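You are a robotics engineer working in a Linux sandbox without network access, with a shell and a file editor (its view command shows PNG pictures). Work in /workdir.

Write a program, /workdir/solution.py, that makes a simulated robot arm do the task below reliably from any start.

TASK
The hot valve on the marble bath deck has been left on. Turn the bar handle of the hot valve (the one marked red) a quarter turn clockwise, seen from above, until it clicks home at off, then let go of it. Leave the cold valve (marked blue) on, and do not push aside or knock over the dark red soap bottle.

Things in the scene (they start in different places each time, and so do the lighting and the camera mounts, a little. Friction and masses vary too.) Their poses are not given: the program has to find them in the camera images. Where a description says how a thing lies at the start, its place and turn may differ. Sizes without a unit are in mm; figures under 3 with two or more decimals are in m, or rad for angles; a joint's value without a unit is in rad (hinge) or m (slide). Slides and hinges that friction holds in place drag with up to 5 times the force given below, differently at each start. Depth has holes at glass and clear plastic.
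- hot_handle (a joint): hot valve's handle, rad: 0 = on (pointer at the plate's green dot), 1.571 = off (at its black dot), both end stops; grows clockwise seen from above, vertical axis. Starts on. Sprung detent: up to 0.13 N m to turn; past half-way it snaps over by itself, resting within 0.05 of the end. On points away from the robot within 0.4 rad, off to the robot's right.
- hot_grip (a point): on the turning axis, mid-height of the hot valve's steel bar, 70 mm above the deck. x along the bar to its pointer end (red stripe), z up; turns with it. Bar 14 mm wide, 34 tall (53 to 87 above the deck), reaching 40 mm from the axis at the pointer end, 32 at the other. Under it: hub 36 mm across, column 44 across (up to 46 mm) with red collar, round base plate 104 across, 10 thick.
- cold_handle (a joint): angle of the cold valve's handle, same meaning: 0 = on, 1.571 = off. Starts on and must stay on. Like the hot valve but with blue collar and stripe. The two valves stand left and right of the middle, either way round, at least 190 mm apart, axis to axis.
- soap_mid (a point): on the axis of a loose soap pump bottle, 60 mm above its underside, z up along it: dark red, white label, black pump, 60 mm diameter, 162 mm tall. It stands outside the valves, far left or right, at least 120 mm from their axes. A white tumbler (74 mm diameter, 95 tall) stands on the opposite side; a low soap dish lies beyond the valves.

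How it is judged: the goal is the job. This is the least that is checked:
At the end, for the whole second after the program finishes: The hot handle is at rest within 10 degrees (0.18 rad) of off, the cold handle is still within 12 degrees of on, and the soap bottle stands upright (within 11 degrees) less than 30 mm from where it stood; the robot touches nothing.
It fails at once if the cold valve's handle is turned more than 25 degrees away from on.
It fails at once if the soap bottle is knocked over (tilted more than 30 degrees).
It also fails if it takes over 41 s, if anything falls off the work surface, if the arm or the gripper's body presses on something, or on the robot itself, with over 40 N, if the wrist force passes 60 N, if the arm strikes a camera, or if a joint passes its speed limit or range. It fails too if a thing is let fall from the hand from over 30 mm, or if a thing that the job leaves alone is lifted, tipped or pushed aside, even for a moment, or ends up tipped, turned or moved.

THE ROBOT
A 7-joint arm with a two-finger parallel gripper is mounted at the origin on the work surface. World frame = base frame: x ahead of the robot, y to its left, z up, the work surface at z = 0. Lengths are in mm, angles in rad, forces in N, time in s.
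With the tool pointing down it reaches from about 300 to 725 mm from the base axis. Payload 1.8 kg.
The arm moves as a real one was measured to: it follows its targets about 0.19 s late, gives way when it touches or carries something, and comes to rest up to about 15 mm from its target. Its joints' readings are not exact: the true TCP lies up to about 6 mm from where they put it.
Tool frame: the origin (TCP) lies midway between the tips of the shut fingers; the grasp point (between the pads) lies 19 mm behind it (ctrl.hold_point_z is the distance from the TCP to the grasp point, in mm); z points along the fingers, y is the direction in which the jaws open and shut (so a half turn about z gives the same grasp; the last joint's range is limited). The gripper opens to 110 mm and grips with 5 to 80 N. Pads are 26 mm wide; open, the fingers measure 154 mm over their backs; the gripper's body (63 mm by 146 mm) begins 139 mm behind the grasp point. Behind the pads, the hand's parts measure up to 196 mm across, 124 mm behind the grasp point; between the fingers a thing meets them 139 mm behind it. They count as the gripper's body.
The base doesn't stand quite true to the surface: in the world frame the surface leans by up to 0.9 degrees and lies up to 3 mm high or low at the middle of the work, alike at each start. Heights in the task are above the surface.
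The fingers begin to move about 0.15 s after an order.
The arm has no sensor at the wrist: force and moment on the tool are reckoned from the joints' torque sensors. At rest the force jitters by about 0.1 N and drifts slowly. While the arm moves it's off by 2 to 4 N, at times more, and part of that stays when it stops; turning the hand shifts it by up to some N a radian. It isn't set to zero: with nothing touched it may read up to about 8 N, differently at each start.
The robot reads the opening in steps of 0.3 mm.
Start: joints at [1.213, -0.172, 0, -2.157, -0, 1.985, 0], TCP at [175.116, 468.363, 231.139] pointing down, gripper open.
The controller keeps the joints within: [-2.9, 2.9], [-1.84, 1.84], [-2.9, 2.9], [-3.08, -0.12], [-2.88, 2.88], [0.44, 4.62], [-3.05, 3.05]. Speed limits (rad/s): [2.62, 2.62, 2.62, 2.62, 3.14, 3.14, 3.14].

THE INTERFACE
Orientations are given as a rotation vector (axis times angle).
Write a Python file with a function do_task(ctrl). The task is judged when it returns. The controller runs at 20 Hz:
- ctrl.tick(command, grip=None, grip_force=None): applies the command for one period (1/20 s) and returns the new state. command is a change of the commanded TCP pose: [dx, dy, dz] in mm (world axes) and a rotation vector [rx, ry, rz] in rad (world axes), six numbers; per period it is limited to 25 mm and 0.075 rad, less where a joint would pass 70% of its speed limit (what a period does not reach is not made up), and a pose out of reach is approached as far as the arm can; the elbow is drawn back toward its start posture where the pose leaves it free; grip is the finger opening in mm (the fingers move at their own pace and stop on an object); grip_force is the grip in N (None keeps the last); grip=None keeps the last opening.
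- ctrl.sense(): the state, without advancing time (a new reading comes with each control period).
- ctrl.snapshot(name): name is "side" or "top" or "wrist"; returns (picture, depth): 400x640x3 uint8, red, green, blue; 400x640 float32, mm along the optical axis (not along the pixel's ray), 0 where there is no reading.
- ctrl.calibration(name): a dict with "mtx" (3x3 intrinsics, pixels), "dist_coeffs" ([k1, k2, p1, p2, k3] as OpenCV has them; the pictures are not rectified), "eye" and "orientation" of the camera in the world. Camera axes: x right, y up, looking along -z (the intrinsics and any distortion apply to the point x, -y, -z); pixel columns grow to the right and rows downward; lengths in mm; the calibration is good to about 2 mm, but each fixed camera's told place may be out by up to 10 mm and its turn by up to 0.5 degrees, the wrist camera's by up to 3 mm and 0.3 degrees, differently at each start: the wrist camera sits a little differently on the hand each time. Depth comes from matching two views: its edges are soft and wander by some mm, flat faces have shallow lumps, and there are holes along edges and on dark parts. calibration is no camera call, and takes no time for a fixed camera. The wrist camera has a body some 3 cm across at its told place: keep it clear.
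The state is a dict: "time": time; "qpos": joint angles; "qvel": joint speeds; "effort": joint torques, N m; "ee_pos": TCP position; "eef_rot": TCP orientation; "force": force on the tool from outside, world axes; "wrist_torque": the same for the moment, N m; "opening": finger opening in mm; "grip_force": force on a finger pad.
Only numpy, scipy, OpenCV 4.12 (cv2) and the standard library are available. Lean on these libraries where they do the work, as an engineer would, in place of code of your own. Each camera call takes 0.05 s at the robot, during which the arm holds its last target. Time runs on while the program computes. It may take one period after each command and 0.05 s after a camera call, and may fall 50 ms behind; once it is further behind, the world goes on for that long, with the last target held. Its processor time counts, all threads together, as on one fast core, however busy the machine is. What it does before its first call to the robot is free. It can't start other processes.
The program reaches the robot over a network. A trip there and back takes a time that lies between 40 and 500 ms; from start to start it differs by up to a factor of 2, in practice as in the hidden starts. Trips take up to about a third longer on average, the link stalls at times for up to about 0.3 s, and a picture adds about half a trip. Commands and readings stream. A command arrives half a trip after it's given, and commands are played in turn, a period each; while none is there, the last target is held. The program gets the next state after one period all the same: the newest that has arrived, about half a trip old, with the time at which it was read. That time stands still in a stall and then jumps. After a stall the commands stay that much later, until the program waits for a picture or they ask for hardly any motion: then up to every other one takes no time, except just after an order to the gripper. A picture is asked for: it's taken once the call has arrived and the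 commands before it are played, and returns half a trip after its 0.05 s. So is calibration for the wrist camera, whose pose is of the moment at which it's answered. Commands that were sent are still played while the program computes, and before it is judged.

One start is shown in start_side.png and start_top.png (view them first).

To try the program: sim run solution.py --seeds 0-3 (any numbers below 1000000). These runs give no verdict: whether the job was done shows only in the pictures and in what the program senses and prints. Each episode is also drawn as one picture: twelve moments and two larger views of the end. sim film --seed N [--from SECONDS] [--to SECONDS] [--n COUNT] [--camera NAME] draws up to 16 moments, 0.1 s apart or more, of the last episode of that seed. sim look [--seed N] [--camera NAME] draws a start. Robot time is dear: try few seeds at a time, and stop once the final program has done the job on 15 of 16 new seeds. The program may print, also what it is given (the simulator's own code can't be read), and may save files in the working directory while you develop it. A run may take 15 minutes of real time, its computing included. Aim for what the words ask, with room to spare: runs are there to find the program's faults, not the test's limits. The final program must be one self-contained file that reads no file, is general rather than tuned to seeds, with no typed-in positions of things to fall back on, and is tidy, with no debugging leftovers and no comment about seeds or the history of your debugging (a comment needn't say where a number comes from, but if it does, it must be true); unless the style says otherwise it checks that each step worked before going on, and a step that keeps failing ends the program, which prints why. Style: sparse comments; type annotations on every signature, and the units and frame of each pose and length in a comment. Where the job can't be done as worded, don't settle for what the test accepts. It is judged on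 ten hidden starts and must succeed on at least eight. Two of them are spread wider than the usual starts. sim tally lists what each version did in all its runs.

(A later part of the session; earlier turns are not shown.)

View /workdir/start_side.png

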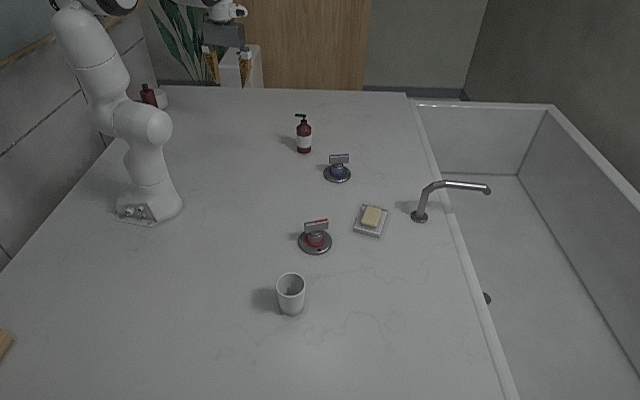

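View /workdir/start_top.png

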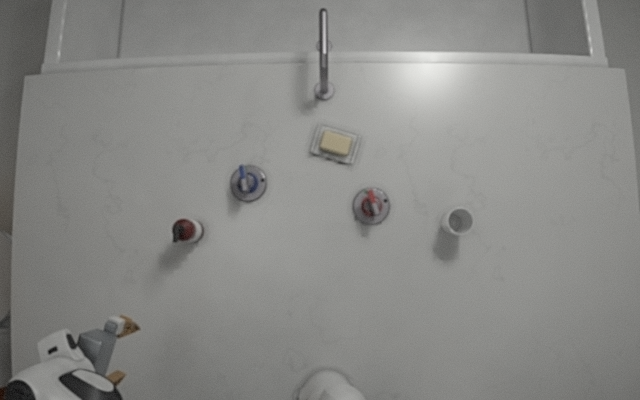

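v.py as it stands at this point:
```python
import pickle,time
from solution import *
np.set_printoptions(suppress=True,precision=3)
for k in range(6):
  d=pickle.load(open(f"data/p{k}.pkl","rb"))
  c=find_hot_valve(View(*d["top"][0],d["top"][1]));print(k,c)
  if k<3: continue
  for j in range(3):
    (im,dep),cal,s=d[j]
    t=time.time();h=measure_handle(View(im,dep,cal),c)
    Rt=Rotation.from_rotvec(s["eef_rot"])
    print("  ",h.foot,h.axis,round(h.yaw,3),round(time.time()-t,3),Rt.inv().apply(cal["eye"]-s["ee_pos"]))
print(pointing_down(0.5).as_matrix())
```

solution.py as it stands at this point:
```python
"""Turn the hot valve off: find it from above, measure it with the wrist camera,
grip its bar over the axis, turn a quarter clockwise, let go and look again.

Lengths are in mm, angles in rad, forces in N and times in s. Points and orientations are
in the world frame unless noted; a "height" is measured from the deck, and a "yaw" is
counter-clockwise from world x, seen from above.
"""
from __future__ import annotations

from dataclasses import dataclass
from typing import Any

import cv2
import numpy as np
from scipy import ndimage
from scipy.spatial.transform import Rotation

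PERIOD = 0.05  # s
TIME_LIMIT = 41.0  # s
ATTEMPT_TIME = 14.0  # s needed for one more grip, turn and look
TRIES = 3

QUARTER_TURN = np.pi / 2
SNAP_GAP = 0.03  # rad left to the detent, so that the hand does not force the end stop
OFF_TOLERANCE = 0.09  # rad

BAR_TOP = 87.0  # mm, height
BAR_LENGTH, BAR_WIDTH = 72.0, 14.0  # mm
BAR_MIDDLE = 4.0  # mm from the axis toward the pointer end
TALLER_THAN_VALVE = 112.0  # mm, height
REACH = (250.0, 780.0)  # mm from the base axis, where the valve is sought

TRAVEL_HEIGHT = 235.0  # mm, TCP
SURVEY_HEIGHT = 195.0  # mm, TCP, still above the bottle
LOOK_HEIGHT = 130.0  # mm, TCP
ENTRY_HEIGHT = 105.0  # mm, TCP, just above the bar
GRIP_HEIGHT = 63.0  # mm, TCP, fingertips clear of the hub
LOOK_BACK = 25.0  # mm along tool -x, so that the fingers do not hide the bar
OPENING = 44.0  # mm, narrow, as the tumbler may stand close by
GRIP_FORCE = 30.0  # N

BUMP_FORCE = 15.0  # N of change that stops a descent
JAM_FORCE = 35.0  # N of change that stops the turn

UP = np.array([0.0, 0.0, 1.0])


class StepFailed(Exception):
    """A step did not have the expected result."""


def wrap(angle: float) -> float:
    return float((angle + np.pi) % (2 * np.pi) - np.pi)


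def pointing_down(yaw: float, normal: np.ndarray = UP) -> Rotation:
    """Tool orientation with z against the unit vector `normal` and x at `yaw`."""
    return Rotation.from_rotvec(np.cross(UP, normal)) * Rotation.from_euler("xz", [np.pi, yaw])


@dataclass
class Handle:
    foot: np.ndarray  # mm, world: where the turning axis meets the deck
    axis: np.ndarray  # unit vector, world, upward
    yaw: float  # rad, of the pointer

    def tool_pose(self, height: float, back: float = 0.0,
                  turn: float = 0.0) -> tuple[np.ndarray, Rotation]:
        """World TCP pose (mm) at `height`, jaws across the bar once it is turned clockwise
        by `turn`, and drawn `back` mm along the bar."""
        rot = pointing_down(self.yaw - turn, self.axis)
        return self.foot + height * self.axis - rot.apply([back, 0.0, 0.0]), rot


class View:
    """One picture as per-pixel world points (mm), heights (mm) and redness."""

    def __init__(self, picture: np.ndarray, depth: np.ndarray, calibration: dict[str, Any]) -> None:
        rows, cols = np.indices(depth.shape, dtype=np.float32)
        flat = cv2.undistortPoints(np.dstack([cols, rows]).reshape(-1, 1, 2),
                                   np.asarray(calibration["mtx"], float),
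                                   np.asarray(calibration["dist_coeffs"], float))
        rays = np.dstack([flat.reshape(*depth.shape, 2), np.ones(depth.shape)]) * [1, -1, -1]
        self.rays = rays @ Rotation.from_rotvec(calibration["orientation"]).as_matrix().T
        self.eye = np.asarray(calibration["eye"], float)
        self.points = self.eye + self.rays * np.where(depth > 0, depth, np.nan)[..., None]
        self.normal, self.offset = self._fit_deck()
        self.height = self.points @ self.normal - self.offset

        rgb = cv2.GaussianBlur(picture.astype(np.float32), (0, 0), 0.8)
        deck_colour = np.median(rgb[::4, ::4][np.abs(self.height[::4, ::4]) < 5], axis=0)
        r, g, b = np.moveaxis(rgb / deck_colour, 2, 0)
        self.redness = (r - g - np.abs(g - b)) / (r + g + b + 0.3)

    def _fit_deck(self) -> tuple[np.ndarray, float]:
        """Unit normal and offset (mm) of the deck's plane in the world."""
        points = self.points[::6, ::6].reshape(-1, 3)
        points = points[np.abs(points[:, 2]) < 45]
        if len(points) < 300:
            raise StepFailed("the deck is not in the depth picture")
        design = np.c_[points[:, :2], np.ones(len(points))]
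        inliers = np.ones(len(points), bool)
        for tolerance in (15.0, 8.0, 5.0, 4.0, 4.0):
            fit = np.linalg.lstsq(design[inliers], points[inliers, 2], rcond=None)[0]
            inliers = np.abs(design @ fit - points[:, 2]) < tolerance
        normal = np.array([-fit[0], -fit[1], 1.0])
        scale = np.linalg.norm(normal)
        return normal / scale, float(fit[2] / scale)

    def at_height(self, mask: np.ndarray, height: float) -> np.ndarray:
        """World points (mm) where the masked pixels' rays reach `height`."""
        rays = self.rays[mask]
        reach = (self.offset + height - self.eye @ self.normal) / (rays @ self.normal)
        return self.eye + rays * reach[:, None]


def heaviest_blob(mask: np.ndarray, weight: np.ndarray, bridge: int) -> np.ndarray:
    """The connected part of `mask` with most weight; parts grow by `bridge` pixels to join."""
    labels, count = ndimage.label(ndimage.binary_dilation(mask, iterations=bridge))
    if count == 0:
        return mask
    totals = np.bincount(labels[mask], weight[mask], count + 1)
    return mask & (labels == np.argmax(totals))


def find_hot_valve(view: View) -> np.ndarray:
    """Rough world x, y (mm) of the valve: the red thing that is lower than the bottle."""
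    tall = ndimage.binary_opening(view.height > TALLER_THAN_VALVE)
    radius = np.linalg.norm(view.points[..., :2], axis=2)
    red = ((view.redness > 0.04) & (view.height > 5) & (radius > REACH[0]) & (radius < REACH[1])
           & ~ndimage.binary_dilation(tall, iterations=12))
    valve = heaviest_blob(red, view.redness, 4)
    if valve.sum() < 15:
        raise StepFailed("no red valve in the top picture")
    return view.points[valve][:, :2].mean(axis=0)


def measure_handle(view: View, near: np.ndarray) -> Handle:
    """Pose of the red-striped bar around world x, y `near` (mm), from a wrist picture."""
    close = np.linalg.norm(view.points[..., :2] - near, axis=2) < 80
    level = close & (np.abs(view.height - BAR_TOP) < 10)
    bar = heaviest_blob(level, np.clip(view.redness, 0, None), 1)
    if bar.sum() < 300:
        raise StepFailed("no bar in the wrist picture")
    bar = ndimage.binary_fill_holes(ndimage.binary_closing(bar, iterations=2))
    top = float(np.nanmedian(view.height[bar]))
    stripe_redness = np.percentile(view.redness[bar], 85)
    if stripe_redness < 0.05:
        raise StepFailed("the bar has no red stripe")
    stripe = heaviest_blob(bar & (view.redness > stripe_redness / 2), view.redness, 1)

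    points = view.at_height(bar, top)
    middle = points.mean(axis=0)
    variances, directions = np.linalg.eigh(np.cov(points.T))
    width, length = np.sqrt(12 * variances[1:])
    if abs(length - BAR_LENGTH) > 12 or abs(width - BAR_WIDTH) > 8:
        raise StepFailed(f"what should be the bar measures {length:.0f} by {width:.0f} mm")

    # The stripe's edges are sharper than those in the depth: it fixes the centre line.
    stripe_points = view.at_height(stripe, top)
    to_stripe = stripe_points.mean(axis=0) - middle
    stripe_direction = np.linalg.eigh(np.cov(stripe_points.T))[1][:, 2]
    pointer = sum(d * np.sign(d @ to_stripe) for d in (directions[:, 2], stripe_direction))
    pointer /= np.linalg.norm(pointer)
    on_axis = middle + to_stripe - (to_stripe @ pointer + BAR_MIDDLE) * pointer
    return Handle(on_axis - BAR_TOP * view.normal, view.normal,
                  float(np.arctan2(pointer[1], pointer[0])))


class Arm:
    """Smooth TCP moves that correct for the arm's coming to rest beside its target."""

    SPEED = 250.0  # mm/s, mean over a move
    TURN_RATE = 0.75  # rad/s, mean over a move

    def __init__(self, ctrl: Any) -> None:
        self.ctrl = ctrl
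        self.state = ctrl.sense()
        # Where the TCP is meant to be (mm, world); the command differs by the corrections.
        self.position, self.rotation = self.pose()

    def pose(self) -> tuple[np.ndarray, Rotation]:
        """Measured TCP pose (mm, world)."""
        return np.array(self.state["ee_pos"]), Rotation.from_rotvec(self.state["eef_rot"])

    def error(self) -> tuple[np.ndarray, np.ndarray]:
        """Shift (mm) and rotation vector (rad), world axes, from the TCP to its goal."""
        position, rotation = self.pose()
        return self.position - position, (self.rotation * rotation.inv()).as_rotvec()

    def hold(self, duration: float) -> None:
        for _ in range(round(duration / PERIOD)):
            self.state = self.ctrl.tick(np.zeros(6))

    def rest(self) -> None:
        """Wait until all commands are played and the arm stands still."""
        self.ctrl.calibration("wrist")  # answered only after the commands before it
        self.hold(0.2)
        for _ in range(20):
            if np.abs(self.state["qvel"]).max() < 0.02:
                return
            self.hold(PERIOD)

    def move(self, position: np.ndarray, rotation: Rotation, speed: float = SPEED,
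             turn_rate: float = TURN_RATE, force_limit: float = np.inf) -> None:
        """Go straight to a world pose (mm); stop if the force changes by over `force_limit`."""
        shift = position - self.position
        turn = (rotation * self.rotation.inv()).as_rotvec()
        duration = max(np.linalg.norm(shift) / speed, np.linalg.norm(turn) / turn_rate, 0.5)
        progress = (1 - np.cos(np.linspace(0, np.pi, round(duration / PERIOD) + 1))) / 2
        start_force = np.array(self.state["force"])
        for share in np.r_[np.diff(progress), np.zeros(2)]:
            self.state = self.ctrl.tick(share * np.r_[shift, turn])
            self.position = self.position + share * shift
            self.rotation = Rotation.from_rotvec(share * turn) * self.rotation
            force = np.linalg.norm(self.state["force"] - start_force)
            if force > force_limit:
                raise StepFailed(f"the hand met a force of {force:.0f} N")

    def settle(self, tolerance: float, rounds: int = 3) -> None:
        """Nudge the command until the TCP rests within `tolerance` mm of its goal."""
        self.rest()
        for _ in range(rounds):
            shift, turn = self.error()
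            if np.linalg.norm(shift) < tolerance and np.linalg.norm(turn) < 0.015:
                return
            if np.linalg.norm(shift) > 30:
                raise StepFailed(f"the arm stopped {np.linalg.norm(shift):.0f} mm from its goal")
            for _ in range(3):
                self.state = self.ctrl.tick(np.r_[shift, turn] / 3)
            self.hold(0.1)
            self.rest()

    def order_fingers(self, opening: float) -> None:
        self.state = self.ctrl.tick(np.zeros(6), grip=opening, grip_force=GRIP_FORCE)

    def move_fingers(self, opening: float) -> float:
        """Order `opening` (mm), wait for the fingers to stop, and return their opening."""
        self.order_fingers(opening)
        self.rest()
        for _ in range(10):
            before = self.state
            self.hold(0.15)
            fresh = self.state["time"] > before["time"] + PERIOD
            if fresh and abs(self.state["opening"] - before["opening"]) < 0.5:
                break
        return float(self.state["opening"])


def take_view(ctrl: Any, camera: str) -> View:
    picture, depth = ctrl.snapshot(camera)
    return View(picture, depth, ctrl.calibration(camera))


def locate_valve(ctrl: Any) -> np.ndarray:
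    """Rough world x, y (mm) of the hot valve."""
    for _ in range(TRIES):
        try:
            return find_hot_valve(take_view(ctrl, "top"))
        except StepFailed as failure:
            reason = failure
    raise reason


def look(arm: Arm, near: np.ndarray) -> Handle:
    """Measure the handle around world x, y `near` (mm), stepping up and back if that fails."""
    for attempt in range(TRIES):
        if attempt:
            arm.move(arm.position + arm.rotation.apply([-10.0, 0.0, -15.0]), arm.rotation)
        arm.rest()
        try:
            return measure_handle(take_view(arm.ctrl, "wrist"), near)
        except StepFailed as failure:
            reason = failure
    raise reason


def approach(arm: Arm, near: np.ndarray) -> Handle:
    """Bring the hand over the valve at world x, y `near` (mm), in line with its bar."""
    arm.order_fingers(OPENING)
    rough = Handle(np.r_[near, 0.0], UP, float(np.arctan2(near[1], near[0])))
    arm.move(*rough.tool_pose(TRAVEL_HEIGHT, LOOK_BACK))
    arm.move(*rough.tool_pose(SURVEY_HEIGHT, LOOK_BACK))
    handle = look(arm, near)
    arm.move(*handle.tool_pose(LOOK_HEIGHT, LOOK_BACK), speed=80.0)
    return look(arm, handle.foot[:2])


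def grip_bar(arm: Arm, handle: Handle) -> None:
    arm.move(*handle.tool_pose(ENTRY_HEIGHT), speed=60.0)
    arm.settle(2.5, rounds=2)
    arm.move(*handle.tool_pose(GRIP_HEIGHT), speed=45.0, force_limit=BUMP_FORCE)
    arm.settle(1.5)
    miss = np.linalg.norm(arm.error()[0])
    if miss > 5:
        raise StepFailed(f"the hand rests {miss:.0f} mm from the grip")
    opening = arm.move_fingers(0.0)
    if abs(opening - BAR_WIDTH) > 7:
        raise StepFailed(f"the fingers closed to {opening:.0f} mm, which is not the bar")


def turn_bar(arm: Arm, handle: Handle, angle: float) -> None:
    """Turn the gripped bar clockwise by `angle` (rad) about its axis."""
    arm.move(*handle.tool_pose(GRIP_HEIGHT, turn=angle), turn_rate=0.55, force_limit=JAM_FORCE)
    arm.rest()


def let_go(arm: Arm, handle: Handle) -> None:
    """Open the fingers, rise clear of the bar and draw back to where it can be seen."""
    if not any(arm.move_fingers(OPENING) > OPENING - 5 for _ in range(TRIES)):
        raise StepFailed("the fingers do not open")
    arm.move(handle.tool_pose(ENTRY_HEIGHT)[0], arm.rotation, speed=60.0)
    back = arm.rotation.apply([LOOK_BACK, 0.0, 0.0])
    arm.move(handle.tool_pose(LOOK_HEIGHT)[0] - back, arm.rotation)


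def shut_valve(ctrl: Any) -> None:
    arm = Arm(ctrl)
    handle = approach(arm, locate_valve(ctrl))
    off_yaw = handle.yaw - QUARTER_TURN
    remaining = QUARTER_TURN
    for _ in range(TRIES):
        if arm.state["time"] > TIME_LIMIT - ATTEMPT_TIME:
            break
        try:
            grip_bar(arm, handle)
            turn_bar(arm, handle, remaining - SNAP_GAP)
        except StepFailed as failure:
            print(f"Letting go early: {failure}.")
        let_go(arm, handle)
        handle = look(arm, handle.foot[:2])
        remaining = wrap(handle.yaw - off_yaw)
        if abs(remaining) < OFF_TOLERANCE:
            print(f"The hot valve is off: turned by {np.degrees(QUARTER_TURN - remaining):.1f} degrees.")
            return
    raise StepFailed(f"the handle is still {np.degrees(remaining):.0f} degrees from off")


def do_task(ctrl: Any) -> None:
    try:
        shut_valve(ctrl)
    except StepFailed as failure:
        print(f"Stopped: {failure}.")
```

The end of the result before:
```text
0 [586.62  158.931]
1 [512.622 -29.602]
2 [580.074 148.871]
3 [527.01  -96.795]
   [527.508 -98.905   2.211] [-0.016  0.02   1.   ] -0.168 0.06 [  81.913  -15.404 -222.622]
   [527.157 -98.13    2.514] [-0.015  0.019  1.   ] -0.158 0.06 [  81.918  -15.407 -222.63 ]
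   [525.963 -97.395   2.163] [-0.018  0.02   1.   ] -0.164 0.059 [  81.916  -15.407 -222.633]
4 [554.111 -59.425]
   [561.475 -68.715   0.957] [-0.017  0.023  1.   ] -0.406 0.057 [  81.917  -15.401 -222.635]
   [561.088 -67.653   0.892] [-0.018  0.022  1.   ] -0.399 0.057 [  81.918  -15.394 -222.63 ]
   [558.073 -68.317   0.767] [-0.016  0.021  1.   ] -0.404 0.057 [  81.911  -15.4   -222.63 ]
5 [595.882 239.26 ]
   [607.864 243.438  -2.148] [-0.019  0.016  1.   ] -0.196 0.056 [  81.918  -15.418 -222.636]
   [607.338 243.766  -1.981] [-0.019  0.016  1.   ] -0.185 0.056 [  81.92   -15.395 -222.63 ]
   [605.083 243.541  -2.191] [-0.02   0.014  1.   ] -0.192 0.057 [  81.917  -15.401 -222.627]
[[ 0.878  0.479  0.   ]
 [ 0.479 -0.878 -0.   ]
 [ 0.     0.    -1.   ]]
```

```bash
cd /workdir; cat > tail.py <<'E'

import pickle
_do=do_task
class Spy:
    def __init__(s,c): s.c=c; s.log=[]; s.pics=[]
    def __getattr__(s,n): return getattr(s.c,n)
    def tick(s,*a,**k):
        r=s.c.tick(*a,**k); s.log.append(r); return r
    def snapshot(s,n):
        r=s.c.snapshot(n); s.pics.append((n,r)); return r
def _wrap(name):
    f=globals()[name]
    def g(arm,*a):
        r=f(arm,*a); e=arm.error()
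        print(name,round(arm.state["time"],1),"err",e[0].round(1),e[1].round(3),"F",arm.state["force"].round(1),"M",arm.state["wrist_torque"].round(2),"open",round(arm.state["opening"],1),(r.foot.round(1),round(r.yaw,3)) if r else "")
        return r
    globals()[name]=g
for _n in ("look","grip_bar","turn_bar","let_go"): _wrap(_n)
def do_task(ctrl):
    np.set_printoptions(suppress=True)
    s=Spy(ctrl); _do(s)
    pickle.dump((s.log,s.pics),open("/workdir/data/r%.0f.pkl"%s.log[-1]["ee_pos"][0],"wb"))
E
cat solution.py tail.py > dbg.py; sim run dbg.py --seeds 0-2; ls data
```

```text
seed 0: ran (19.46 s, 0.26 s of it while the program computed)
  peaks (forces smoothed over 0.04 s; joint_speed as a share of its limit): {'wrist_N': 3.46, 'joint_speed': 0.28}
  printed:
    look 4.2 err [3.1 4.1 2.9] [ 0.019 -0.014  0.004] F [ 7.9 -1.2 -5.7] M [-0.41 -1.41 -0.35] open 43.9 (array([579.5, 153. ,   1.9]), -0.22)
    look 6.7 err [ 4.2 -0.2  2.1] [-0.002 -0.02  -0.01 ] F [ 8.7 -4.7 -5.9] M [-0.99 -1.42 -0.45] open 43.9 (array([579.7, 154.3,   2.1]), -0.222)
    grip_bar 12.3 err [-0.9 -1.2  0.8] [-0.     0.002 -0.004] F [ 9.2 -4.5 -6.8] M [-0.93 -1.39 -0.51] open 12.0 
    turn_bar 15.5 err [2.9 1.9 0.8] [ 0.025 -0.003 -0.031] F [ -1.2 -11.1  -4.1] M [-1.27  0.72 -0.57] open 12.0 
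    let_go 17.5 err [ 2.5 10.8 14.9] [ 0.009 -0.004 -0.022] F [ -0.1 -14.9  -7.6] M [-2.32  0.28 -0.68] open 43.9 
    look 17.8 err [-0.7 -1.1  1.6] [ 0.006 -0.001 -0.022] F [ -0.6 -12.3  -6.8] M [-1.88  0.37 -0.57] open 43.9 (array([577.3, 154.4,   1.8]), -1.736)
    The hot valve is off: turned by 86.7 degrees.
seed 1: ran (20.14 s, 0.28 s of it while the program computed)
  peaks (forces smoothed over 0.04 s; joint_speed as a share of its limit): {'wrist_N': 4.83, 'joint_speed': 0.29}
  printed:
    look 4.5 err [ 4.2  3.4 -0.8] [ 0.018 -0.015  0.011] F [-6.5 -2.5 -2.7] M [ 0.08  0.33 -0.36] open 43.9 (array([522.5, -49.6,   4.7]), 0.145)
    look 6.9 err [4.2 3.1 0.8] [ 0.016 -0.018  0.01 ] F [-6.  -3.5 -0.8] M [ 0.03  0.22 -0.35] open 43.9 (array([521.7, -48.4,   4.1]), 0.135)
    grip_bar 13.1 err [-0.5  0.5 -0.1] [-0.002  0.003  0.   ] F [-4.5 -4.5 -1.4] M [-0.2   0.14 -0.39] open 12.0 
    turn_bar 16.3 err [ 1.2  3.3 -0.2] [ 0.017  0.003 -0.02 ] F [-11.5   0.3   1. ] M [-0.6   1.14 -0.67] open 12.0 
    let_go 18.3 err [-3.   4.1 10.8] [ 0.019  0.014 -0.021] F [-8.1  1.7 -1.7] M [ 0.35  0.15 -0.69] open 43.9 
    look 18.6 err [-2.  -3.4  0.8] [ 0.019  0.018 -0.022] F [-8.2  2.1 -2.5] M [ 0.36  0.16 -0.7 ] open 43.9 (array([522.1, -49.7,   4.1]), -1.386)
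    The hot valve is off: turned by 87.2 degrees.
seed 2: ran (19.42 s, 0.28 s of it while the program computed)
  peaks (forces smoothed over 0.04 s; joint_speed as a share of its limit): {'wrist_N': 5.34, 'joint_speed': 0.28}
  printed:
    look 4.2 err [3.1 3.6 3.2] [ 0.017 -0.015  0.005] F [-0.8 -3.8 -3.2] M [ 0.45 -0.03 -0.12] open 43.9 (array([583.1, 161. ,  -1. ]), -0.089)
    look 6.6 err [ 4.3 -1.4  2.3] [-0.006 -0.022 -0.009] F [-2.9 -2.4 -3.7] M [ 0.46 -0.21 -0.19] open 43.9 (array([581.4, 162.8,  -0.4]), -0.103)
    grip_bar 12.3 err [-0.8 -2.1  0.8] [-0.001  0.002 -0.001] F [-1.1 -2.5 -5.9] M [ 0.95 -0.13 -0.01] open 12.0 
    turn_bar 15.5 err [1.4 0.4 0.7] [ 0.024  0.002 -0.019] F [-3.9  2.6 -5.7] M [ 0.77 -0.4   0.17] open 12.3 
    let_go 17.5 err [ 1.1 12.3 17.2] [ 0.009 -0.006 -0.002] F [-3.3 -1.2 -7. ] M [ 0.02 -0.71  0.11] open 43.9 
    look 17.9 err [-0.8 -1.9  1.9] [ 0.006 -0.003 -0.003] F [-4.2 -0.7 -5.6] M [-0.01 -0.72  0.09] open 43.9 (array([579. , 164.6,  -0.6]), -1.618)
    The hot valve is off: turned by 86.8 degrees.
seed 0 drawn, picture: /workdir/pics/film_9_0.png
seed 1 drawn, picture: /workdir/pics/film_9_1.png
seed 2 drawn, picture: /workdir/pics/film_9_2.png
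3 run
p0.pkl
p1.pkl
p2.pkl
p3.pkl
p4.pkl
p5.pkl
r518.pkl
r581.pkl
r583.pkl
```

View /workdir/pics/film_9_0.png

```bash
cd /workdir; cat > v.py <<'E'
import pickle,glob,cv2,numpy as np
rows=[]
for f in sorted(glob.glob("data/r*.pkl")):
    log,pics=pickle.load(open(f,"rb"))
    rows.append(np.hstack([cv2.resize(p[1][0][60:280,220:460,::-1],None,fx=2,fy=2) for p in pics[-2:]]))
cv2.imwrite("v.png",np.vstack(rows))
np.set_printoptions(suppress=True,precision=2,linewidth=200)
for s in log[-170::4]: print(round(s["time"],2),s["ee_pos"],s["qpos"][6].round(3),s["effort"][6].round(2),s["force"],round(s["opening"],1),round(s["grip_force"],1))
E
python3 v.py
```

View /workdir/v.png

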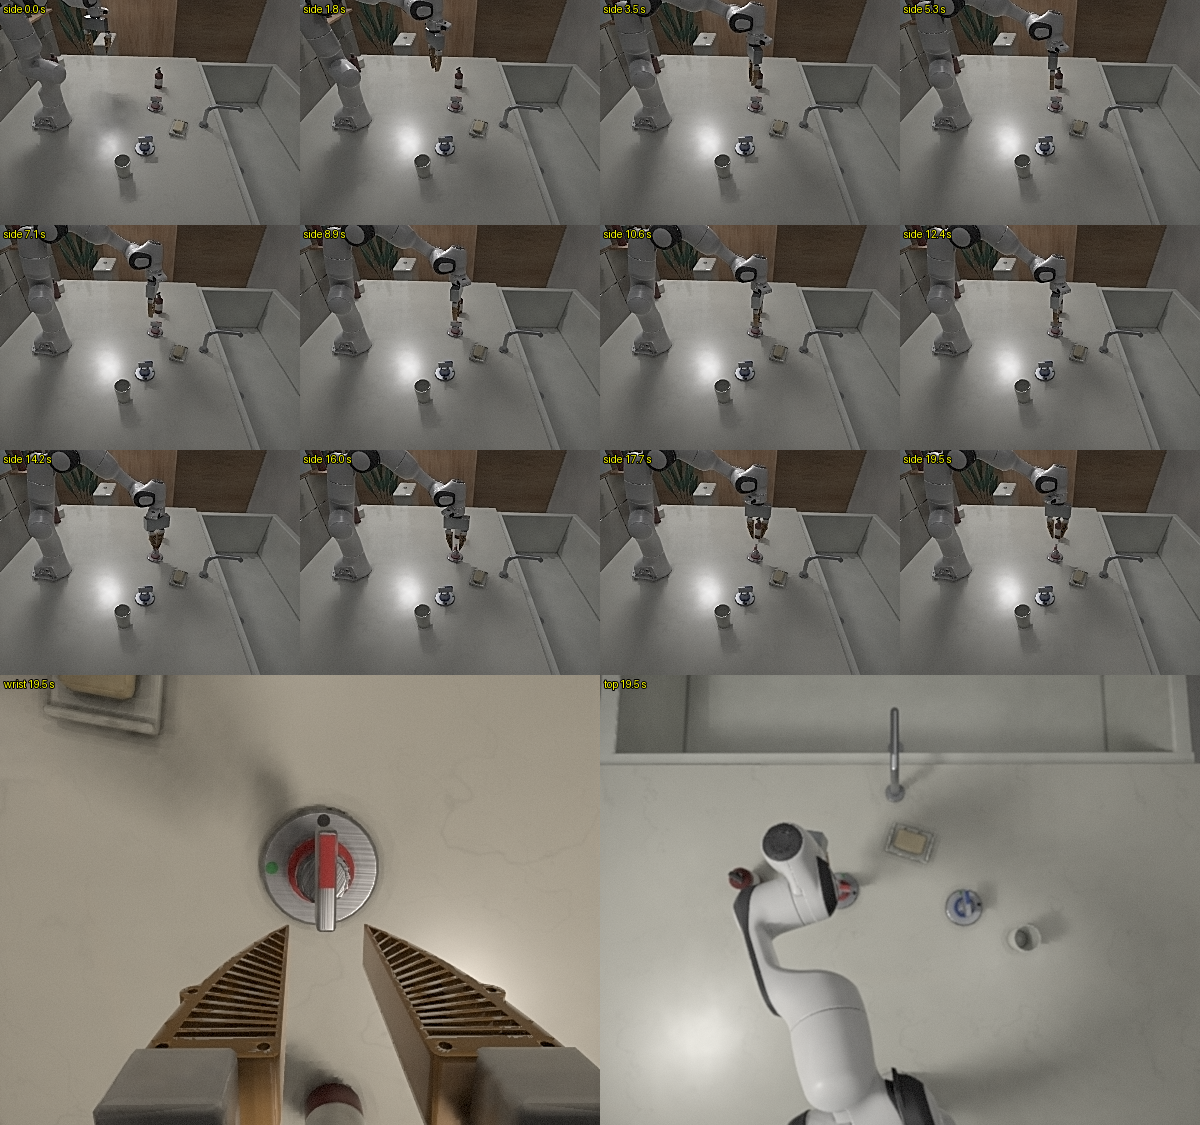

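```text
8.69 [576.91 157.43 109.52] 0.497 -0.61 [ 7.72 -5.   -6.12] 43.9 0.0
8.89 [576.92 157.39 108.76] 0.497 -0.67 [ 7.89 -4.6  -5.76] 43.9 0.0
9.17 [577.4  156.04 106.31] 0.497 -0.67 [ 7.66 -5.02 -5.38] 43.9 0.0
9.37 [577.54 156.04 106.07] 0.497 -0.66 [ 7.92 -4.97 -5.08] 43.9 0.0
9.57 [578.2  156.24 104.83] 0.497 -0.63 [ 7.6  -5.26 -4.8 ] 43.9 0.0
9.77 [580.03 156.4   97.64] 0.497 -0.65 [ 7.66 -5.76 -4.4 ] 43.9 0.0
9.97 [582.34 156.58  84.94] 0.497 -0.66 [ 7.9  -6.13 -4.07] 43.9 0.0
10.17 [583.49 156.43  71.7 ] 0.497 -0.69 [ 9.28 -4.14 -5.08] 43.9 0.0
10.46 [583.99 156.38  64.58] 0.497 -0.67 [ 8.65 -4.9  -4.81] 43.9 0.0
10.66 [584.27 156.5   64.65] 0.497 -0.64 [ 8.7  -4.93 -4.76] 43.9 0.0
10.93 [583.21 156.26  62.36] 0.497 -0.62 [ 8.55 -4.43 -5.2 ] 43.9 0.0
11.13 [582.33 156.06  61.18] 0.497 -0.64 [ 8.85 -4.69 -5.46] 43.9 0.0
11.41 [581.2  155.82  62.13] 0.497 -0.61 [ 8.67 -4.45 -6.35] 43.9 0.0
11.61 [579.75 155.51  64.11] 0.497 -0.61 [ 8.8  -4.18 -6.54] 43.9 0.0
11.88 [579.12 155.38  64.34] 0.497 -0.63 [ 9.4  -4.37 -6.74] 43.9 0.0
12.08 [579.25 156.35  64.28] 0.497 -0.58 [ 9.32 -4.8  -6.48] 12.0 30.0
12.28 [579.25 156.33  64.28] 0.497 -0.59 [ 9.18 -4.51 -6.8 ] 12.0 30.0
12.48 [579.24 156.32  64.25] 0.497 -0.53 [ 9.18 -4.42 -6.55] 12.0 30.0
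12.68 [579.26 156.3   64.27] 0.499 -0.0 [ 9.12 -4.22 -6.7 ] 12.0 30.0
12.88 [579.27 156.26  64.28] 0.536 0.0 [ 8.87 -5.17 -5.62] 12.0 30.0
13.08 [579.21 156.03  64.28] 0.612 0.01 [ 9.07 -5.78 -4.59] 12.0 30.0
13.28 [579.11 155.65  64.28] 0.721 0.06 [ 6.96 -7.59 -5.39] 12.0 30.0
13.48 [578.95 155.22  64.27] 0.858 0.14 [ 5.09 -7.04 -4.42] 12.0 30.0
13.68 [578.7  154.78  64.31] 1.014 0.03 [ 4.91 -9.32 -4.05] 12.0 30.0
13.88 [578.3  154.31  64.31] 1.184 0.07 [ 4.11 -8.29 -3.78] 12.0 30.0
14.08 [577.8  153.91  64.35] 1.357 -0.04 [ 3.49 -9.86 -5.16] 12.0 30.0
14.28 [577.27 153.6   64.37] 1.524 -0.13 [  2.74 -10.77  -6.09] 12.0 30.0
14.48 [576.73 153.4   64.37] 1.677 -0.18 [  2.45 -11.45  -6.16] 12.0 30.0
14.68 [576.28 153.3   64.37] 1.808 -0.14 [  1.45 -10.51  -7.14] 12.0 30.0
14.88 [575.89 153.27  64.31] 1.909 -0.16 [  1.08 -11.61  -4.8 ] 12.0 30.0
15.08 [575.65 153.25  64.29] 1.978 -0.15 [ -0.5  -11.02  -3.9 ] 12.0 30.0
15.37 [575.53 153.22  64.29] 2.015 -0.12 [ -1.   -11.03  -4.04] 12.0 30.0
15.64 [575.52 153.26  64.29] 2.02 -0.11 [ -0.76 -11.7   -4.16] 12.0 30.0
15.84 [575.84 152.62  64.41] 2.02 -0.15 [  0.29 -12.52  -5.85] 41.0 0.0
16.03 [576.3  151.41  64.51] 2.02 -0.11 [  0.22 -11.71  -5.82] 43.9 0.0
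16.24 [576.29 151.45  64.46] 2.02 -0.08 [  0.06 -11.64  -5.55] 43.9 0.0
16.4 [576.8  152.11  64.91] 2.021 -0.12 [ -0.71 -12.22  -6.12] 43.9 0.0
16.64 [579.32 153.74  73.36] 2.021 -0.09 [ -0.24 -11.49  -7.33] 43.9 0.0
16.84 [579.77 154.87  87.96] 2.022 -0.11 [  0.89 -12.36  -6.65] 43.9 0.0
17.04 [579.75 155.91 102.59] 2.022 -0.12 [  0.52 -12.55  -5.2 ] 43.9 0.0
17.23 [578.91 156.67 106.22] 2.024 -0.12 [  0.65 -13.14  -6.4 ] 43.9 0.0
17.44 [578.71 165.99 113.45] 2.038 -0.21 [ -0.24 -14.93  -7.11] 43.9 0.0
17.77 [582.59 181.7  129.98] 2.06 -0.15 [ -0.72 -11.9   -6.93] 43.9 0.0
```

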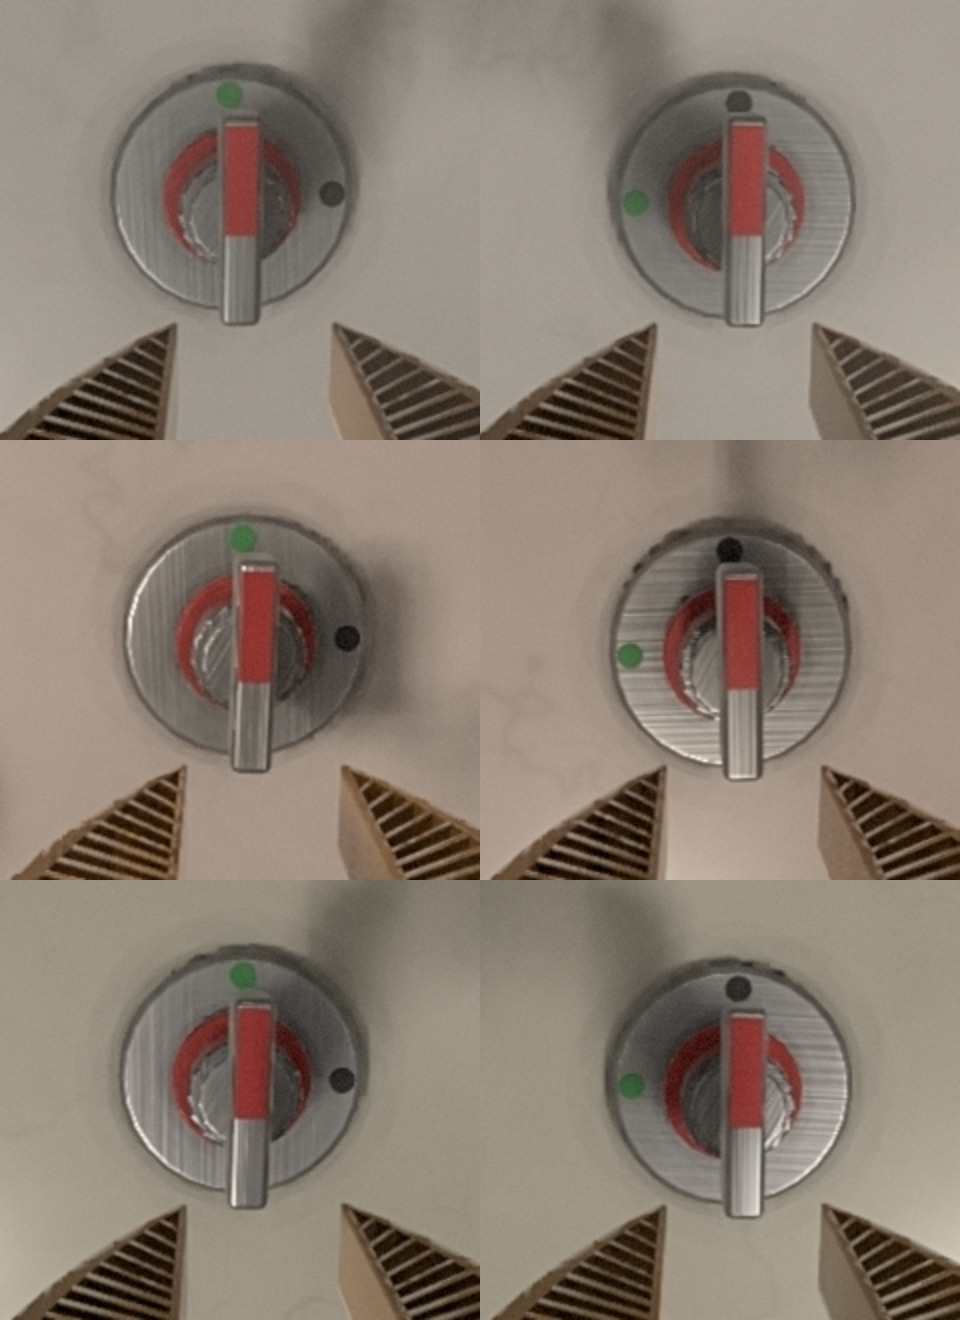

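```bash
cd /workdir; python3 - <<'E'
s=open("solution.py").read()
def rep(a,b):
    global s
    assert s.count(a)==1,a
    s=s.replace(a,b)
rep("SNAP_GAP = 0.03  # rad left to the detent, so that the hand does not force the end stop\n","")
rep("remaining - SNAP_GAP","remaining")
rep("ATTEMPT_TIME = 14.0","ATTEMPT_TIME = 15.0")
rep("speed=45.0","speed=30.0")
rep('''    # The stripe's edges are sharper than those in the depth: it fixes the centre line.
''','')
rep('''    stripe_direction = np.linalg.eigh(np.cov(stripe_points.T))[1][:, 2]
    pointer = sum(d * np.sign(d @ to_stripe) for d in (directions[:, 2], stripe_direction))
    pointer /= np.linalg.norm(pointer)
    on_axis = middle + to_stripe - (to_stripe @ pointer + BAR_MIDDLE) * pointer
    return Handle(on_axis - BAR_TOP * view.normal, view.normal,
                  float(np.arctan2(pointer[1], pointer[0])))
''','''    pointer = directions[:, 2] * np.sign(directions[:, 2] @ to_stripe)

    # The stripe's edges are sharper than the depth's: unless glare spoils it, it refines the line.
    along_stripe = np.linalg.eigh(np.cov(stripe_points.T))[1][:, 2]
    agreement = along_stripe @ pointer
    if abs(agreement) > np.cos(0.08):
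        pointer = pointer + np.sign(agreement) * along_stripe
        pointer /= np.linalg.norm(pointer)
        middle = middle + to_stripe - (to_stripe @ pointer) * pointer
    foot = middle - BAR_MIDDLE * pointer - BAR_TOP * view.normal
    return Handle(foot, view.normal, bearing(pointer))
''')
rep('''def pointing_down(''','''def bearing(vector: np.ndarray) -> float:
    return float(np.arctan2(vector[1], vector[0]))


def pointing_down(''')
rep('''    rough = Handle(np.r_[near, 0.0], UP, float(np.arctan2(near[1], near[0])))
''','''    # A waypoint half-way round the base keeps the path out of the zone too near to reach.
    yaw = (bearing(arm.position) + bearing(near)) / 2
    radius = (np.linalg.norm(arm.position[:2]) + np.linalg.norm(near)) / 2
    arm.move(np.array([radius * np.cos(yaw), radius * np.sin(yaw), TRAVEL_HEIGHT]),
             pointing_down(yaw))
    rough = Handle(np.r_[near, 0.0], UP, bearing(near))
''')
rep('''            print(f"The hot valve is off: turned by {np.degrees(QUARTER_TURN - remaining):.1f} degrees.")
''','''            turned = np.degrees(QUARTER_TURN - remaining)
            print(f"The hot valve is off: turned by {turned:.1f} degrees.")
''')
rep('''    SPEED = 250.0  # mm/s, mean over a move
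    TURN_RATE = 0.75  # rad/s, mean over a move
''','''    SPEED = 220.0  # mm/s, mean over a move
    TURN_RATE = 0.75  # rad/s, mean over a move
''')
open("solution.py","w").write(s)
E
sim run solution.py --seeds 100-105
```

```text
seed 100: ran (28.42 s, 0.28 s of it while the program computed)
  peaks (forces smoothed over 0.04 s; joint_speed as a share of its limit): {'wrist_N': 5.81, 'joint_speed': 0.34}
  printed:
    Stopped: the handle is still 6 degrees from off.
seed 101: ran (20.75 s, 0.23 s of it while the program computed)
  peaks (forces smoothed over 0.04 s; joint_speed as a share of its limit): {'wrist_N': 10.29, 'joint_speed': 0.29}
  printed:
    The hot valve is off: turned by 87.8 degrees.
seed 102: ran (19.67 s, 0.23 s of it while the program computed)
  peaks (forces smoothed over 0.04 s; joint_speed as a share of its limit): {'wrist_N': 6.1, 'joint_speed': 0.29}
  printed:
    The hot valve is off: turned by 89.2 degrees.
seed 103: ran (23.28 s, 0.26 s of it while the program computed)
  peaks (forces smoothed over 0.04 s; joint_speed as a share of its limit): {'wrist_N': 10.5, 'joint_speed': 0.29}
  printed:
    The hot valve is off: turned by 88.2 degrees.
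seed 104: ran (19.82 s, 0.22 s of it while the program computed)
  peaks (forces smoothed over 0.04 s; joint_speed as a share of its limit): {'wrist_N': 5.55, 'joint_speed': 0.29}
  printed:
    The hot valve is off: turned by 88.1 degrees.
seed 105: ran (20.52 s, 0.15 s of it while the program computed)
  peaks (forces smoothed over 0.04 s; joint_speed as a share of its limit): {'wrist_N': 11.26, 'joint_speed': 0.28}
  printed:
    The hot valve is off: turned by 88.1 degrees.
seed 100 drawn, picture: /workdir/pics/film_15_100.png
seed 101 drawn, picture: /workdir/pics/film_15_101.png
seed 102 drawn, picture: /workdir/pics/film_15_102.png
seed 103 drawn, picture: /workdir/pics/film_15_103.png
seed 104 drawn, picture: /workdir/pics/film_15_104.png
seed 105 drawn, picture: /workdir/pics/film_15_105.png
6 run
```

```bash
cd /workdir; rm data/r*; cat solution.py tail.py > dbg.py; sim run dbg.py --seeds 100; cat > v.py <<'E'
import pickle,glob,cv2,numpy as np
for f in sorted(glob.glob("data/r*.pkl")):
    log,pics=pickle.load(open(f,"rb"))
    P=pics[1:]
    a=np.hstack([cv2.resize(p[1][0][60:280,220:460,::-1],None,fx=2,fy=2) for p in P])
    b=np.hstack([cv2.resize(cv2.applyColorMap(np.clip((np.median(p[1][1])-p[1][1][60:280,220:460]+20)*2,0,255).astype(np.uint8),cv2.COLORMAP_JET),None,fx=2,fy=2) for p in P])
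cv2.imwrite("v.png",np.vstack([a,b]))
E
python3 v.py
```

View /workdir/v.png

View /workdir/pics/film_15_100.png

```text
seed 100: ran (28.42 s, 0.28 s of it while the program computed)
  peaks (forces smoothed over 0.04 s; joint_speed as a share of its limit): {'wrist_N': 5.81, 'joint_speed': 0.34}
  printed:
    look 4.5 err [ 3.5  4.1 -1.6] [ 0.018 -0.011  0.009] F [ 0.4 -4.2 -2.2] M [-0.08 -0.12  0.08] open 43.9 (array([457.6,  88.8,   0. ]), -0.449)
    look 6.2 err [3.7 4.6 0.7] [ 0.016 -0.016 -0.021] F [ 1.  -2.3 -1.7] M [ 0.03 -0.16  0.1 ] open 43.9 (array([457.9,  90.6,   0.7]), -0.437)
    grip_bar 11.9 err [-1.4 -0.1  1.4] [-0.001 -0.    -0.002] F [ 0.7 -2.9 -3.6] M [ 0.01 -0.25  0.18] open 12.0 
    turn_bar 15.2 err [2.8 1.7 1.4] [ 0.017  0.001 -0.044] F [ 0.4 -1.9 -0.4] M [-0.9   0.66  0.57] open 12.9 
    let_go 17.3 err [ 1.3  6.5 10.1] [ 0.022  0.022 -0.021] F [ 3.3  1.5 -3.5] M [ 0.05 -0.3  -0.12] open 43.9 
    look 17.5 err [-2.2 -0.2  2.1] [ 0.022  0.025 -0.022] F [ 3.5  0.5 -2.8] M [-0.01 -0.28 -0.14] open 43.9 (array([456.1,  91.7,   0.2]), -1.897)
    grip_bar 23.7 err [0.5 0.2 0.7] [-0.003  0.003  0.001] F [-0.7  1.5  1.7] M [ 0.14  0.83 -0.07] open 12.0 
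    turn_bar 24.5 err [0.5 0.2 0.7] [-0.002  0.002 -0.054] F [-1.   1.1  0.3] M [0.07 0.74 0.59] open 12.6 
    let_go 26.6 err [-4.4 13.3 17.2] [-0.002  0.018 -0.024] F [ 2.9  0.2 -3.5] M [-0.1  -0.26 -0.1 ] open 43.9 
    look 26.9 err [-9.8  3.3  5.8] [-0.002  0.022 -0.025] F [ 3.5  0.3 -1.9] M [-0.04 -0.28 -0.12] open 43.9 (array([455.9,  91. ,   0.1]), -1.899)
    Stopped: the handle is still 6 degrees from off.
seed 100 drawn, picture: /workdir/pics/film_16_100.png
1 run
```

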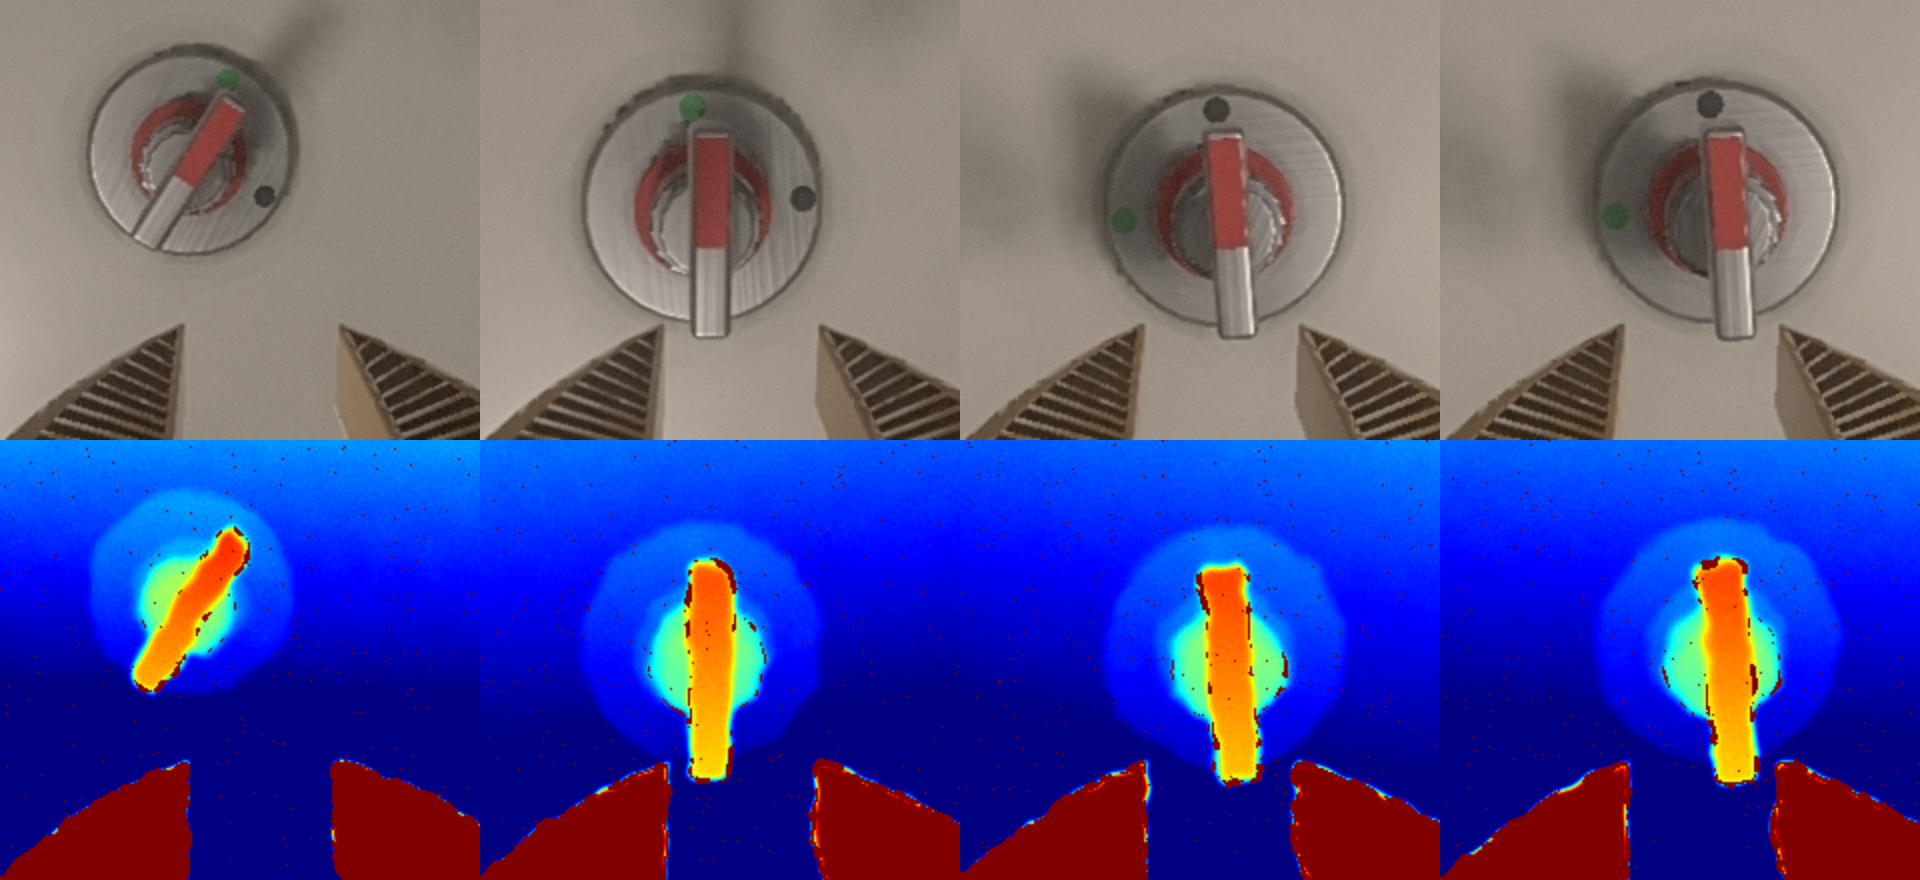

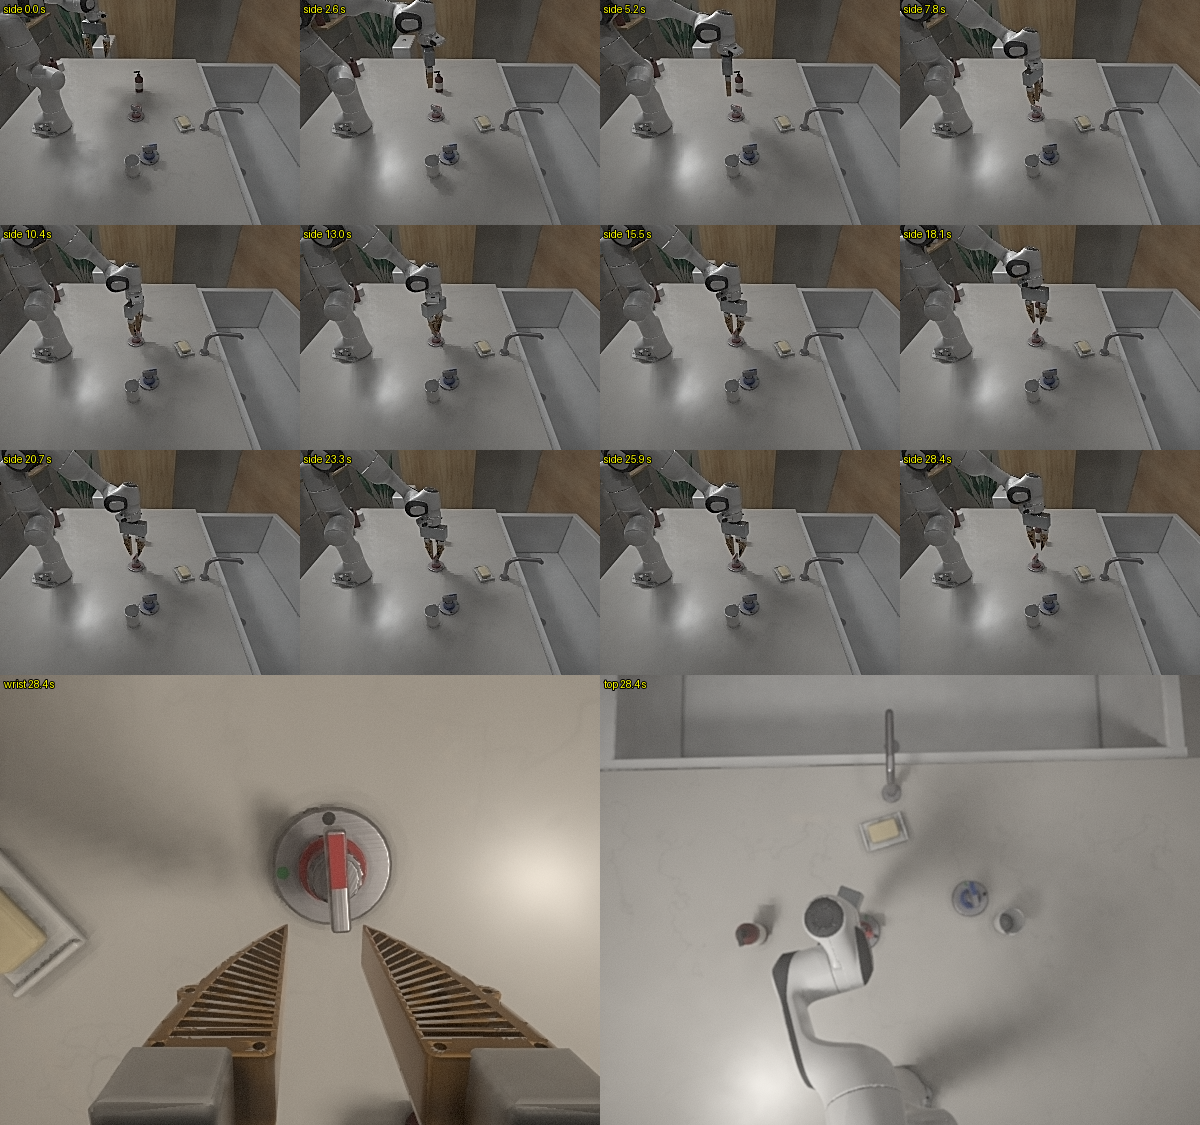

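```bash
cd /workdir; python3 - <<'E'
s=open("solution.py").read()
def rep(a,b):
    global s
    assert s.count(a)==1,a
    s=s.replace(a,b)
rep("TALLER_THAN_VALVE =","PLATE_TOP, PLATE_RADIUS = 10.0, 52.0  # mm\nTALLER_THAN_VALVE =")
rep('''    yaw: float  # rad, of the pointer
''','''    yaw: float  # rad, of the pointer
    on_yaw: float | None = None  # rad, of the plate's green dot, if it was seen
''')
rep("heights (mm) and redness.","heights (mm), redness and greenness.")
rep('''(r + g + b + 0.3)
''','''(r + g + b + 0.3)
        self.greenness = (g - np.maximum(r, b)) / (r + g + b + 0.3)
''')
rep('''def measure_handle(''','''def green_dot_yaw(view: View, around: np.ndarray, foot: np.ndarray) -> float | None:
    """Yaw of the green dot among the pixels `around`, seen from world point `foot` (mm)."""
    green = around & (view.greenness > 0.03)
    dot = heaviest_blob(green, view.greenness, 1)
    if dot.sum() < 15:
        return None
    spoke = np.average(view.at_height(dot, PLATE_TOP), axis=0, weights=view.greenness[dot]) - foot
    on_plate = PLATE_RADIUS / 2 < np.linalg.norm(spoke[:2]) < PLATE_RADIUS
    return bearing(spoke - PLATE_TOP * view.normal) if on_plate else None


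def measure_handle(''')
rep("bearing(pointer))","bearing(pointer), green_dot_yaw(view, close, foot))")
rep('''    off_yaw = handle.yaw - QUARTER_TURN
    remaining = QUARTER_TURN
''','''    # The handle may start a little off its stop, so the plate's mark is the better reference.
    on_yaw = handle.yaw if handle.on_yaw is None else handle.on_yaw
    off_yaw = on_yaw - QUARTER_TURN
    remaining = wrap(handle.yaw - off_yaw)
''')
rep('''            turned = np.degrees(QUARTER_TURN - remaining)
            print(f"The hot valve is off: turned by {turned:.1f} degrees.")
''','''            print(f"The hot valve is off, {np.degrees(remaining):.1f} degrees from its stop.")
''')
open("solution.py","w").write(s)
E
cat > v.py <<'E'
import pickle,time
from solution import *
np.set_printoptions(suppress=True,precision=3)
for k in range(3,6):
  d=pickle.load(open(f"data/p{k}.pkl","rb"))
  c=find_hot_valve(View(*d["top"][0],d["top"][1]));print(k,c)
  for j in range(3):
    (im,dep),cal,s=d[j]
    V=View(im,dep,cal);h=measure_handle(V,c)
    print("  ",h.foot,round(h.yaw,3),h.on_yaw,V.greenness.max(),(V.greenness>.03).sum())
E
python3 v.py
sed -i 's/round(r.yaw,3))/round(r.yaw,3),r.on_yaw and round(r.on_yaw,3))/' tail.py; cat solution.py tail.py > dbg.py; sim run dbg.py --seeds 100
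```

```text
3 [527.01  -96.795]
   [527.508 -98.905   2.211] -0.168 -0.045248606217496844 0.13965495 217
   [527.157 -98.13    2.514] -0.158 -0.03975645115760047 0.14595078 301
   [525.963 -97.395   2.163] -0.164 -0.08017728609330181 0.10769741 92
4 [554.111 -59.425]
   [561.475 -68.715   0.957] -0.406 -0.37130183708473563 0.13364519 191
   [561.088 -67.653   0.892] -0.399 -0.3663030443414026 0.1376754 258
   [558.073 -68.317   0.767] -0.404 -0.3840418332859371 0.13276608 202
5 [595.882 239.26 ]
   [607.864 243.438  -2.148] -0.196 -0.13777446133228097 0.08966239 66
   [607.338 243.766  -1.981] -0.185 -0.1322012663167234 0.098003685 100
   [605.083 243.541  -2.191] -0.192 -0.15085594324509452 0.09874834 112
seed 100: ran (18.77 s, 0.25 s of it while the program computed)
  peaks (forces smoothed over 0.04 s; joint_speed as a share of its limit): {'wrist_N': 5.79, 'joint_speed': 0.34}
  printed:
    look 4.5 err [ 3.5  4.1 -1.6] [ 0.018 -0.011  0.009] F [ 0.4 -4.2 -2.2] M [-0.08 -0.12  0.08] open 43.9 (array([457.6,  88.8,   0. ]), -0.449, -0.335)
    look 6.2 err [3.7 4.6 0.7] [ 0.016 -0.016 -0.021] F [ 1.  -2.3 -1.7] M [ 0.03 -0.16  0.1 ] open 43.9 (array([457.9,  90.6,   0.7]), -0.437, -0.324)
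    grip_bar 11.9 err [-1.4 -0.1  1.4] [-0.001 -0.    -0.002] F [ 0.7 -2.9 -3.6] M [ 0.01 -0.25  0.18] open 12.0 
    turn_bar 15.0 err [2.7 1.7 1.4] [ 0.012  0.001 -0.017] F [-0.3 -2.   1. ] M [-0.9   0.84 -0.09] open 12.0 
    let_go 17.0 err [ 0.2  5.3 10.4] [ 0.017  0.022 -0.021] F [ 2.9  0.4 -1.7] M [ 0.07 -0.25 -0.07] open 43.9 
    look 17.2 err [-2.5 -1.3  3.1] [ 0.017  0.024 -0.022] F [ 2.6  0.1 -3. ] M [-0.02 -0.24 -0.08] open 43.9 (array([455.8,  92. ,   0.2]), -1.871, -0.291)
    The hot valve is off, 1.4 degrees from its stop.
seed 100 drawn, picture: /workdir/pics/film_17_100.png
1 run
```

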